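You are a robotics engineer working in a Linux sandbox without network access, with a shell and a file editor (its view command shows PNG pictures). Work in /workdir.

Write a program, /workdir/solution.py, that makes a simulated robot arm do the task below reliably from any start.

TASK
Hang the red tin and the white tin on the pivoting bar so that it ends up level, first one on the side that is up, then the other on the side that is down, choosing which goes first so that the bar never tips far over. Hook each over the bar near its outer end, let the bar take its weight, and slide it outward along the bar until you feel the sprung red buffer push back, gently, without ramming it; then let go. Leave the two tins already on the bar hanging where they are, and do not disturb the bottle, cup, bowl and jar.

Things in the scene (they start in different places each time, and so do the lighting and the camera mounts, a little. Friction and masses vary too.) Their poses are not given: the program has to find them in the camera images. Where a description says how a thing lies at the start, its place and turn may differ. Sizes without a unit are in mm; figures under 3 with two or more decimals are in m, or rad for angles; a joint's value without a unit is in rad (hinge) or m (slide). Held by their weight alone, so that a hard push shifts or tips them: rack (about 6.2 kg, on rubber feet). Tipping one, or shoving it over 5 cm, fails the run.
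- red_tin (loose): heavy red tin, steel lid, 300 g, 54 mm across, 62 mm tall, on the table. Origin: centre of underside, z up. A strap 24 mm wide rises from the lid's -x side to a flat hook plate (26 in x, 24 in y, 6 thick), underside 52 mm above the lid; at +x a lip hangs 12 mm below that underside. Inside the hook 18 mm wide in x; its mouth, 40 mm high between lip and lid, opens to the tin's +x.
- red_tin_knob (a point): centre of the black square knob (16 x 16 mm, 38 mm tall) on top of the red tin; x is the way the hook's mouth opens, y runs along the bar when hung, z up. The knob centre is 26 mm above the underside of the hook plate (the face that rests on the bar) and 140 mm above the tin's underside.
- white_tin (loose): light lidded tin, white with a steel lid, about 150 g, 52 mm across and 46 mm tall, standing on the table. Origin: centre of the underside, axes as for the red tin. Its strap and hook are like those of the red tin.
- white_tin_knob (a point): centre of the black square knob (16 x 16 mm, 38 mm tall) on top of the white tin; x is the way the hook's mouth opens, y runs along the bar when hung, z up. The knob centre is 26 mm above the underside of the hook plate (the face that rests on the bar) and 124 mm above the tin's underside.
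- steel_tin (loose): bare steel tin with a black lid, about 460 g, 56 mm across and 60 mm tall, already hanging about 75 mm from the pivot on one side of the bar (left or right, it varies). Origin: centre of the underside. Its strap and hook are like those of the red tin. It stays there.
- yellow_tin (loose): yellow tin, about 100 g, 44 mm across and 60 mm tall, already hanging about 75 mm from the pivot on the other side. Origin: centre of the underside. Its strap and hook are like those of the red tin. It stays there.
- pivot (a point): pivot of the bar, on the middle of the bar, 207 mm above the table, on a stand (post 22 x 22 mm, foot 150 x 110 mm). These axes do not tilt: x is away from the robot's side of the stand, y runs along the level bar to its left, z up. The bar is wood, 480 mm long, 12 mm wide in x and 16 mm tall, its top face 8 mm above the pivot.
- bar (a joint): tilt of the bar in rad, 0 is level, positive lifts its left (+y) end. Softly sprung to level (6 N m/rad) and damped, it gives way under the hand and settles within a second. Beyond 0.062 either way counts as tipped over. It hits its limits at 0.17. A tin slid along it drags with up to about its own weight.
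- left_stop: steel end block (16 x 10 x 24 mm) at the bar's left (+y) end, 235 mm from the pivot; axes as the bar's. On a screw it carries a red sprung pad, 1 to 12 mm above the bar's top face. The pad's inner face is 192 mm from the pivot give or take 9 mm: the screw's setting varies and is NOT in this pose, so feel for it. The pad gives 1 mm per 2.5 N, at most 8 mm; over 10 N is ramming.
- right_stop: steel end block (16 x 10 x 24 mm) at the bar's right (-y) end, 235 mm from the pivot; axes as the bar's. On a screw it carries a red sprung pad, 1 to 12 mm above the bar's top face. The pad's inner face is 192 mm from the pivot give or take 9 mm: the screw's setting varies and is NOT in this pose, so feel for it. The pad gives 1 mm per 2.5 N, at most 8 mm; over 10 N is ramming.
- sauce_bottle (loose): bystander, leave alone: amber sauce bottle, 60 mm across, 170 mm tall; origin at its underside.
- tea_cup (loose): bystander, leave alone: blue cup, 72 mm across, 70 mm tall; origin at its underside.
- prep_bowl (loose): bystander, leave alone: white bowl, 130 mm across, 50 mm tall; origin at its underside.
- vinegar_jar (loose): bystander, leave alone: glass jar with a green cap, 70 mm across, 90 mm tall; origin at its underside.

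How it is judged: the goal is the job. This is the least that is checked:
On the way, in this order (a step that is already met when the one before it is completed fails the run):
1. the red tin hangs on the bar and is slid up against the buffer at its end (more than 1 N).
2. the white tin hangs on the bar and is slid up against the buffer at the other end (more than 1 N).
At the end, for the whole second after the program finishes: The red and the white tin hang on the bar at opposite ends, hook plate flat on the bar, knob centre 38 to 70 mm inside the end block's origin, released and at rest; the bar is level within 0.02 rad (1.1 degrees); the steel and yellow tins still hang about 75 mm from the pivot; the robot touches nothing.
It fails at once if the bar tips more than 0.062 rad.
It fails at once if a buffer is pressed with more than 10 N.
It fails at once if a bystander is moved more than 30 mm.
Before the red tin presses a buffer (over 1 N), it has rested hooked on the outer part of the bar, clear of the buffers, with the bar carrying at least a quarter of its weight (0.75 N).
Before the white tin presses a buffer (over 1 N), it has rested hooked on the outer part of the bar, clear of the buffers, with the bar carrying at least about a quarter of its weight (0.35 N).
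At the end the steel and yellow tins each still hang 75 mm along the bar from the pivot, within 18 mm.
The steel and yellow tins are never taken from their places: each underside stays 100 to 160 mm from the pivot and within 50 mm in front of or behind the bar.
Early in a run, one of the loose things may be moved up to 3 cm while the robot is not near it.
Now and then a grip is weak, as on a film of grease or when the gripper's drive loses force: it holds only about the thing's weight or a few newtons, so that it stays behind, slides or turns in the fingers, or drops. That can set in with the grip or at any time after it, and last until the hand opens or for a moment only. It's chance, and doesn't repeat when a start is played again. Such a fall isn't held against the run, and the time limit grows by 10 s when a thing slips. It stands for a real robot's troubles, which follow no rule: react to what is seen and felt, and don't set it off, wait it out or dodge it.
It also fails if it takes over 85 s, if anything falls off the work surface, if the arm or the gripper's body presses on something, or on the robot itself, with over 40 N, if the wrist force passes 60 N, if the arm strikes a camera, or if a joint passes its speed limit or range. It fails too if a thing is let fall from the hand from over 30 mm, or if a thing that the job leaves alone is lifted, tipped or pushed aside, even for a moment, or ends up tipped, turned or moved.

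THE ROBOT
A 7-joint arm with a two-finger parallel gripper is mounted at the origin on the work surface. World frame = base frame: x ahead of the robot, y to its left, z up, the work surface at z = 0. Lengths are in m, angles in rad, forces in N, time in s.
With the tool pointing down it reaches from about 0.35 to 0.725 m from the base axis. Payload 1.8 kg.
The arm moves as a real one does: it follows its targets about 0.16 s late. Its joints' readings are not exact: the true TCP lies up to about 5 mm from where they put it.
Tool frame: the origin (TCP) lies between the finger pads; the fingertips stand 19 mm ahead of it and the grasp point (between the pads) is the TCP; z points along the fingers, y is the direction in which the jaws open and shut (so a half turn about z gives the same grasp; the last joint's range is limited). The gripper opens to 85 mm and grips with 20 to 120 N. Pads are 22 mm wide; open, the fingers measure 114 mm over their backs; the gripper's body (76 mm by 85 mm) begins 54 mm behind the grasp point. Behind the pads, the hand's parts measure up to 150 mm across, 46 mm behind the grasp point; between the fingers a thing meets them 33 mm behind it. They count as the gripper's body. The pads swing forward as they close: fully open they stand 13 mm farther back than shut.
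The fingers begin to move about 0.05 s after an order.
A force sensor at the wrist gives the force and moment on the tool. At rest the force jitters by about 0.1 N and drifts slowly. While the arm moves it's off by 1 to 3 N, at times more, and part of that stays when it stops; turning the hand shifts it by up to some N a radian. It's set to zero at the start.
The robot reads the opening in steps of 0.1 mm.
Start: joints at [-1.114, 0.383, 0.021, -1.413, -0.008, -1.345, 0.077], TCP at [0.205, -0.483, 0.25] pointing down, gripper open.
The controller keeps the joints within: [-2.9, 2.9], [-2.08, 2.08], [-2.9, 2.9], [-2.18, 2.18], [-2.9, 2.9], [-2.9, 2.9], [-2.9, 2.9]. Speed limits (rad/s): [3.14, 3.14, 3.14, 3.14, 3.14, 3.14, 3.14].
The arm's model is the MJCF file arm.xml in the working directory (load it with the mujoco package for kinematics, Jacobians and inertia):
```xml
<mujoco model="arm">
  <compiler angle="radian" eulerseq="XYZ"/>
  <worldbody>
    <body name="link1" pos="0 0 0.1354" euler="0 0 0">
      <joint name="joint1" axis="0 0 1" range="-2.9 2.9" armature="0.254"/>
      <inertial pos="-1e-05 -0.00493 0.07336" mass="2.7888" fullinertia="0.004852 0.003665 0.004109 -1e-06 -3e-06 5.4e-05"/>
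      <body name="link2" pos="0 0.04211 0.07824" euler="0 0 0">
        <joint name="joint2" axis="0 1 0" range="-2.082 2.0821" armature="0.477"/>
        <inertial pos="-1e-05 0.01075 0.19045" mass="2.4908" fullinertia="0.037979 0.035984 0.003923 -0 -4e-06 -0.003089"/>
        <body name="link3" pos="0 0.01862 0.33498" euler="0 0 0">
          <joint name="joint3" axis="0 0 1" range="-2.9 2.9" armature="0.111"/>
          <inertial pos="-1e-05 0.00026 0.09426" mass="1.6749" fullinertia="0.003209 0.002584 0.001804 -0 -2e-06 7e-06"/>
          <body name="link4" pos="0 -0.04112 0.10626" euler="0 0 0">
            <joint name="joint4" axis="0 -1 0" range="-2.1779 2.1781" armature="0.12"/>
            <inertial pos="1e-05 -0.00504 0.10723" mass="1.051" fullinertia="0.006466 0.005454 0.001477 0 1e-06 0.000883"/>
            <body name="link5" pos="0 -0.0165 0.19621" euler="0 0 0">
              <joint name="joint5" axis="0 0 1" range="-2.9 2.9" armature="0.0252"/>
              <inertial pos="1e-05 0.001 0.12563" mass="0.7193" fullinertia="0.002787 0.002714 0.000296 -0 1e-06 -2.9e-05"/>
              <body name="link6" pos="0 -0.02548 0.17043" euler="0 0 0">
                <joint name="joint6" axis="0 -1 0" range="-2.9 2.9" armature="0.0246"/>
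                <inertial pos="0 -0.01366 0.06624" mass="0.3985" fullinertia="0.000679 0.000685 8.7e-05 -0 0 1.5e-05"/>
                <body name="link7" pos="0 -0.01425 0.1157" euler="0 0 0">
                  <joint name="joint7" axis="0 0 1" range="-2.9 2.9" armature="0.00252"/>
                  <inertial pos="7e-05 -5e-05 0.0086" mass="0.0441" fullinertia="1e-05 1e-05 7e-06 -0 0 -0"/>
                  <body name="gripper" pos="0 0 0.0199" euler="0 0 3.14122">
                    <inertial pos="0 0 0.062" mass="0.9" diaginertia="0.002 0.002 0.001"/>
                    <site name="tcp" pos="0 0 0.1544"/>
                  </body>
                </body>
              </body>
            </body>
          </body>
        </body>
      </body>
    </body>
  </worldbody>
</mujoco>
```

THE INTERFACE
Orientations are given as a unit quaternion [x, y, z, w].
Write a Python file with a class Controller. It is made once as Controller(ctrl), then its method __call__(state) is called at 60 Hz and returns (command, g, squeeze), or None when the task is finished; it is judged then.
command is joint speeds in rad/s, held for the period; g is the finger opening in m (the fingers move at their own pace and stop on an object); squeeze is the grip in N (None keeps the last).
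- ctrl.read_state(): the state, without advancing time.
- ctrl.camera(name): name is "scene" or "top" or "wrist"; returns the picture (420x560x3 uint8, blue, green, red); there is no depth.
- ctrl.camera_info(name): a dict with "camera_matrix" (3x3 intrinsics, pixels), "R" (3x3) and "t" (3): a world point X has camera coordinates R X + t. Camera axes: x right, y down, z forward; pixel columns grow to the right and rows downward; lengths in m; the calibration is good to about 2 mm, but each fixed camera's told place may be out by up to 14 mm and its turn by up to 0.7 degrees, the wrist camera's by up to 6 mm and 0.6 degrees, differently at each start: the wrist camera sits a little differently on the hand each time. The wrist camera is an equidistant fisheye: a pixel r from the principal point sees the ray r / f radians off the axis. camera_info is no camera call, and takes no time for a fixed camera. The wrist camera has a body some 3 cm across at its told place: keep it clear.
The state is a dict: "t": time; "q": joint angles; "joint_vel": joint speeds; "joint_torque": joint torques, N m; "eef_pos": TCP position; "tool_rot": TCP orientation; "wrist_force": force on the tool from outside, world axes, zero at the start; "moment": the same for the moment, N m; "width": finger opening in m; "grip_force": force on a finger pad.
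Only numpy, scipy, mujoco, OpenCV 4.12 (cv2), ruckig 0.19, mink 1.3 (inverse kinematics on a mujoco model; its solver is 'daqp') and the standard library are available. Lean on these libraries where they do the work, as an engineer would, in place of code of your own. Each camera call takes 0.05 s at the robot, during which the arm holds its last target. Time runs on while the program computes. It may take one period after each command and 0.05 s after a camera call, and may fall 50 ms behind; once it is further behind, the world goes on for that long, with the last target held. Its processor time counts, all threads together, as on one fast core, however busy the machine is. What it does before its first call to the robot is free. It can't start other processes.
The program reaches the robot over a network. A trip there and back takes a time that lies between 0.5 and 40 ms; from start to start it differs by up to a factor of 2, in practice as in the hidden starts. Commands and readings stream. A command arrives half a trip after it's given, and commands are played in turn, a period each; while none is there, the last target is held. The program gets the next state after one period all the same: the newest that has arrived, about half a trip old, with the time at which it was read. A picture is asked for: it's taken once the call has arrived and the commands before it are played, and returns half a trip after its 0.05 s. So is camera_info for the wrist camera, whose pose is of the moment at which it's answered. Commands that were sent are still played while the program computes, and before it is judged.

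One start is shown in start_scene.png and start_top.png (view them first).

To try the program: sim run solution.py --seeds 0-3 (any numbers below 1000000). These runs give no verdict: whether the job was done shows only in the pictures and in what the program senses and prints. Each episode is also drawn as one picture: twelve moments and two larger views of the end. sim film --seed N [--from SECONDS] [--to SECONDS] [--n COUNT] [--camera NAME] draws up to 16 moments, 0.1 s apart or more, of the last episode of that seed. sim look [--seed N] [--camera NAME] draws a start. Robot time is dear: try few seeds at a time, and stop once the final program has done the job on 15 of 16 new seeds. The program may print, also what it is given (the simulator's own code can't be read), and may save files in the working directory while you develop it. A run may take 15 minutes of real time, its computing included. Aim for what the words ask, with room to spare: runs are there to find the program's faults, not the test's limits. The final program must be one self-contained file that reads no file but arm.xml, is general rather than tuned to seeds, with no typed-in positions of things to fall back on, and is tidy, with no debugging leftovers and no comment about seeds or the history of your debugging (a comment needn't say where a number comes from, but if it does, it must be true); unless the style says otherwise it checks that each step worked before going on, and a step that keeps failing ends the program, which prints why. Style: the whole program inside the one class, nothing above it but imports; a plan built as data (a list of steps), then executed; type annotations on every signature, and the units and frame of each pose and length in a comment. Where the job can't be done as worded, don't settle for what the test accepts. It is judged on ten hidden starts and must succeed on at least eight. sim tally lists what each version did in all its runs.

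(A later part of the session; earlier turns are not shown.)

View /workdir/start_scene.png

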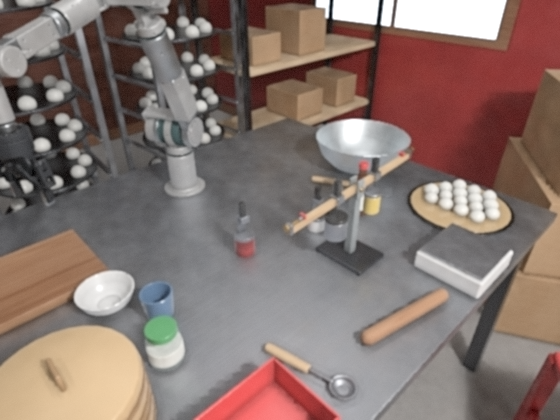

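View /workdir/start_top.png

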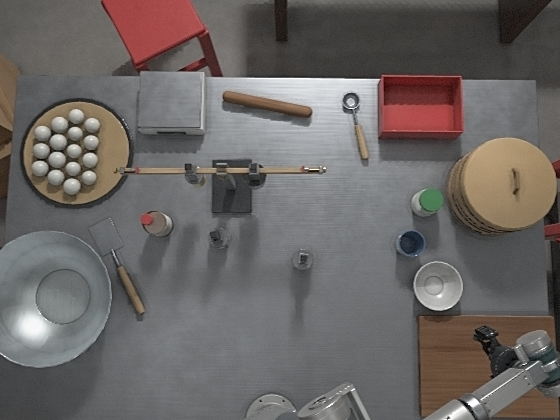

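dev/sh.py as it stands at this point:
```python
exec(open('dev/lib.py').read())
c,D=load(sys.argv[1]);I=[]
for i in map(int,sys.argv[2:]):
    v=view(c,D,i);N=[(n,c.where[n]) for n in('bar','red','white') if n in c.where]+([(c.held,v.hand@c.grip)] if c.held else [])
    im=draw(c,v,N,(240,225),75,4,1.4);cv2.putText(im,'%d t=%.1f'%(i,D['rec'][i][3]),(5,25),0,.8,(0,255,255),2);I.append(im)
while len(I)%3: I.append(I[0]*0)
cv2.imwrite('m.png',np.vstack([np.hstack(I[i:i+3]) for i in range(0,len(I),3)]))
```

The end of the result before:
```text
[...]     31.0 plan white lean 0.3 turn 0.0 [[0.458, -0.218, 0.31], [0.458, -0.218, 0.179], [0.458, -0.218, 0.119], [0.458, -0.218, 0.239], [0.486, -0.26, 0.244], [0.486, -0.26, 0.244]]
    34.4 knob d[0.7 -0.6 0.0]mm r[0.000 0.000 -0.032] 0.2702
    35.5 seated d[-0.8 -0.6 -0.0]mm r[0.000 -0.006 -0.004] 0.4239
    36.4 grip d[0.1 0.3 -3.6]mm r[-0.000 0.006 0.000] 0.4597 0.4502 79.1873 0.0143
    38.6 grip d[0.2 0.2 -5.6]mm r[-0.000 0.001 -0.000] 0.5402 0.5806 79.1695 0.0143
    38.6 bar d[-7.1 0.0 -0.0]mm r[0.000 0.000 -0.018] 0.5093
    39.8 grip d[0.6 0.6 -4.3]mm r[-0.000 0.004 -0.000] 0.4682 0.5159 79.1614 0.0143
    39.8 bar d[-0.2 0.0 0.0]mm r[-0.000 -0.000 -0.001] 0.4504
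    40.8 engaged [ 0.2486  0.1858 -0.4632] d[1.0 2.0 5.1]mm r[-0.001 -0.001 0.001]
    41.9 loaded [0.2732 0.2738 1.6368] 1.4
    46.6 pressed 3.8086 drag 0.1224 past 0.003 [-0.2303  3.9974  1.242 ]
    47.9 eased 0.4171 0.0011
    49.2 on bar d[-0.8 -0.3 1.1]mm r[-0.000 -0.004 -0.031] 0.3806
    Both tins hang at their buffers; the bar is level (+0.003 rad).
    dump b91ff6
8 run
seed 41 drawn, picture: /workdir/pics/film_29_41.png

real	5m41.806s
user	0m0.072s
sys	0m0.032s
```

```bash
cd /workdir; cat > dev/tw.py <<'E'
exec(open('dev/lib.py').read())
for s in sys.argv[1:]:
    c,D=load(s);L=D['log'];on=(L[:,10]<.022);i=0
    idx=np.flatnonzero(np.diff(on.astype(int)))
    for a,b in zip(idx[::2],idx[1::2]):
        g=L[a+12:b-6];w=np.flatnonzero(g[:,11]<60)
        if len(w): print(s,'grip %.1f-%.1f weak from +%.2f to +%.2f, force %.1f, z %.3f, minwidth %.4f'%(L[a,0],L[b,0],g[w[0],0]-L[a,0],g[w[-1],0]-L[a,0],np.median(g[w,11]),g[w[0],6],g[:,10].min()))
E
python dev/tw.py 10 11 30 39 15 18 27 21 19 29
cat > dev/t41.py <<'E'
exec(open('dev/lib.py').read())
c,D=load(41);c.where=D['where'];c.side={'red':-1,'white':1};c.restore_scene()
print([g[:3,3] for g in c.table_goals('white')],c.heading(c.where['white']))
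for g,j in itertools.islice(c.grasps('white',c.ANY_TURN),8):
    print(round(c.heading(g),2),round(np.arctan2(g[2,0],-g[2,2]),2),c.clearance('white',c.where['white']@g),c.plan_entry('white',g,j) is not None,[c.plan_carry('white',g,j,t) is not None for t in c.table_goals('white')])
E
python dev/t41.py
```

```text
15 grip 12.3-14.5 weak from +0.32 to +2.04, force 16.6, z 0.152, minwidth 0.0000
18 grip 13.1-15.3 weak from +0.31 to +2.08, force 9.0, z 0.153, minwidth 0.0000
27 grip 12.3-14.6 weak from +0.90 to +2.24, force 11.4, z 0.159, minwidth 0.0142
27 grip 19.1-23.6 weak from +0.96 to +1.04, force 15.2, z 0.158, minwidth 0.0139
19 grip 29.3-31.8 weak from +0.47 to +0.54, force 17.9, z 0.139, minwidth 0.0141
[array([ 0.44  , -0.1   ,  0.1176]), array([ 0.49  , -0.15  ,  0.1176]), array([ 0.44  , -0.1   ,  0.1176]), array([ 0.49  , -0.15  ,  0.1176]), array([ 0.44  , -0.1   ,  0.1176]), array([ 0.49  , -0.15  ,  0.1176])] -0.39933471262751485
0.39 0.4 0.00745926040439202 True [False, False, False, False, False, False]
0.39 0.5 0.008686596348751305 True [False, False, False, False, False, False]
0.79 0.5 0.008365244279846307 True [False, False, False, False, False, False]
0.39 0.3 0.004822703001682319 True [False, False, False, False, False, False]
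1.57 0.9 0.00563485672109508 False [False, False, False, False, False, False]
1.18 0.5 0.004243127212210136 False [False, False, False, False, False, False]
-1.57 -0.9 0.005634856721095078 False [False, False, False, False, False, False]
```

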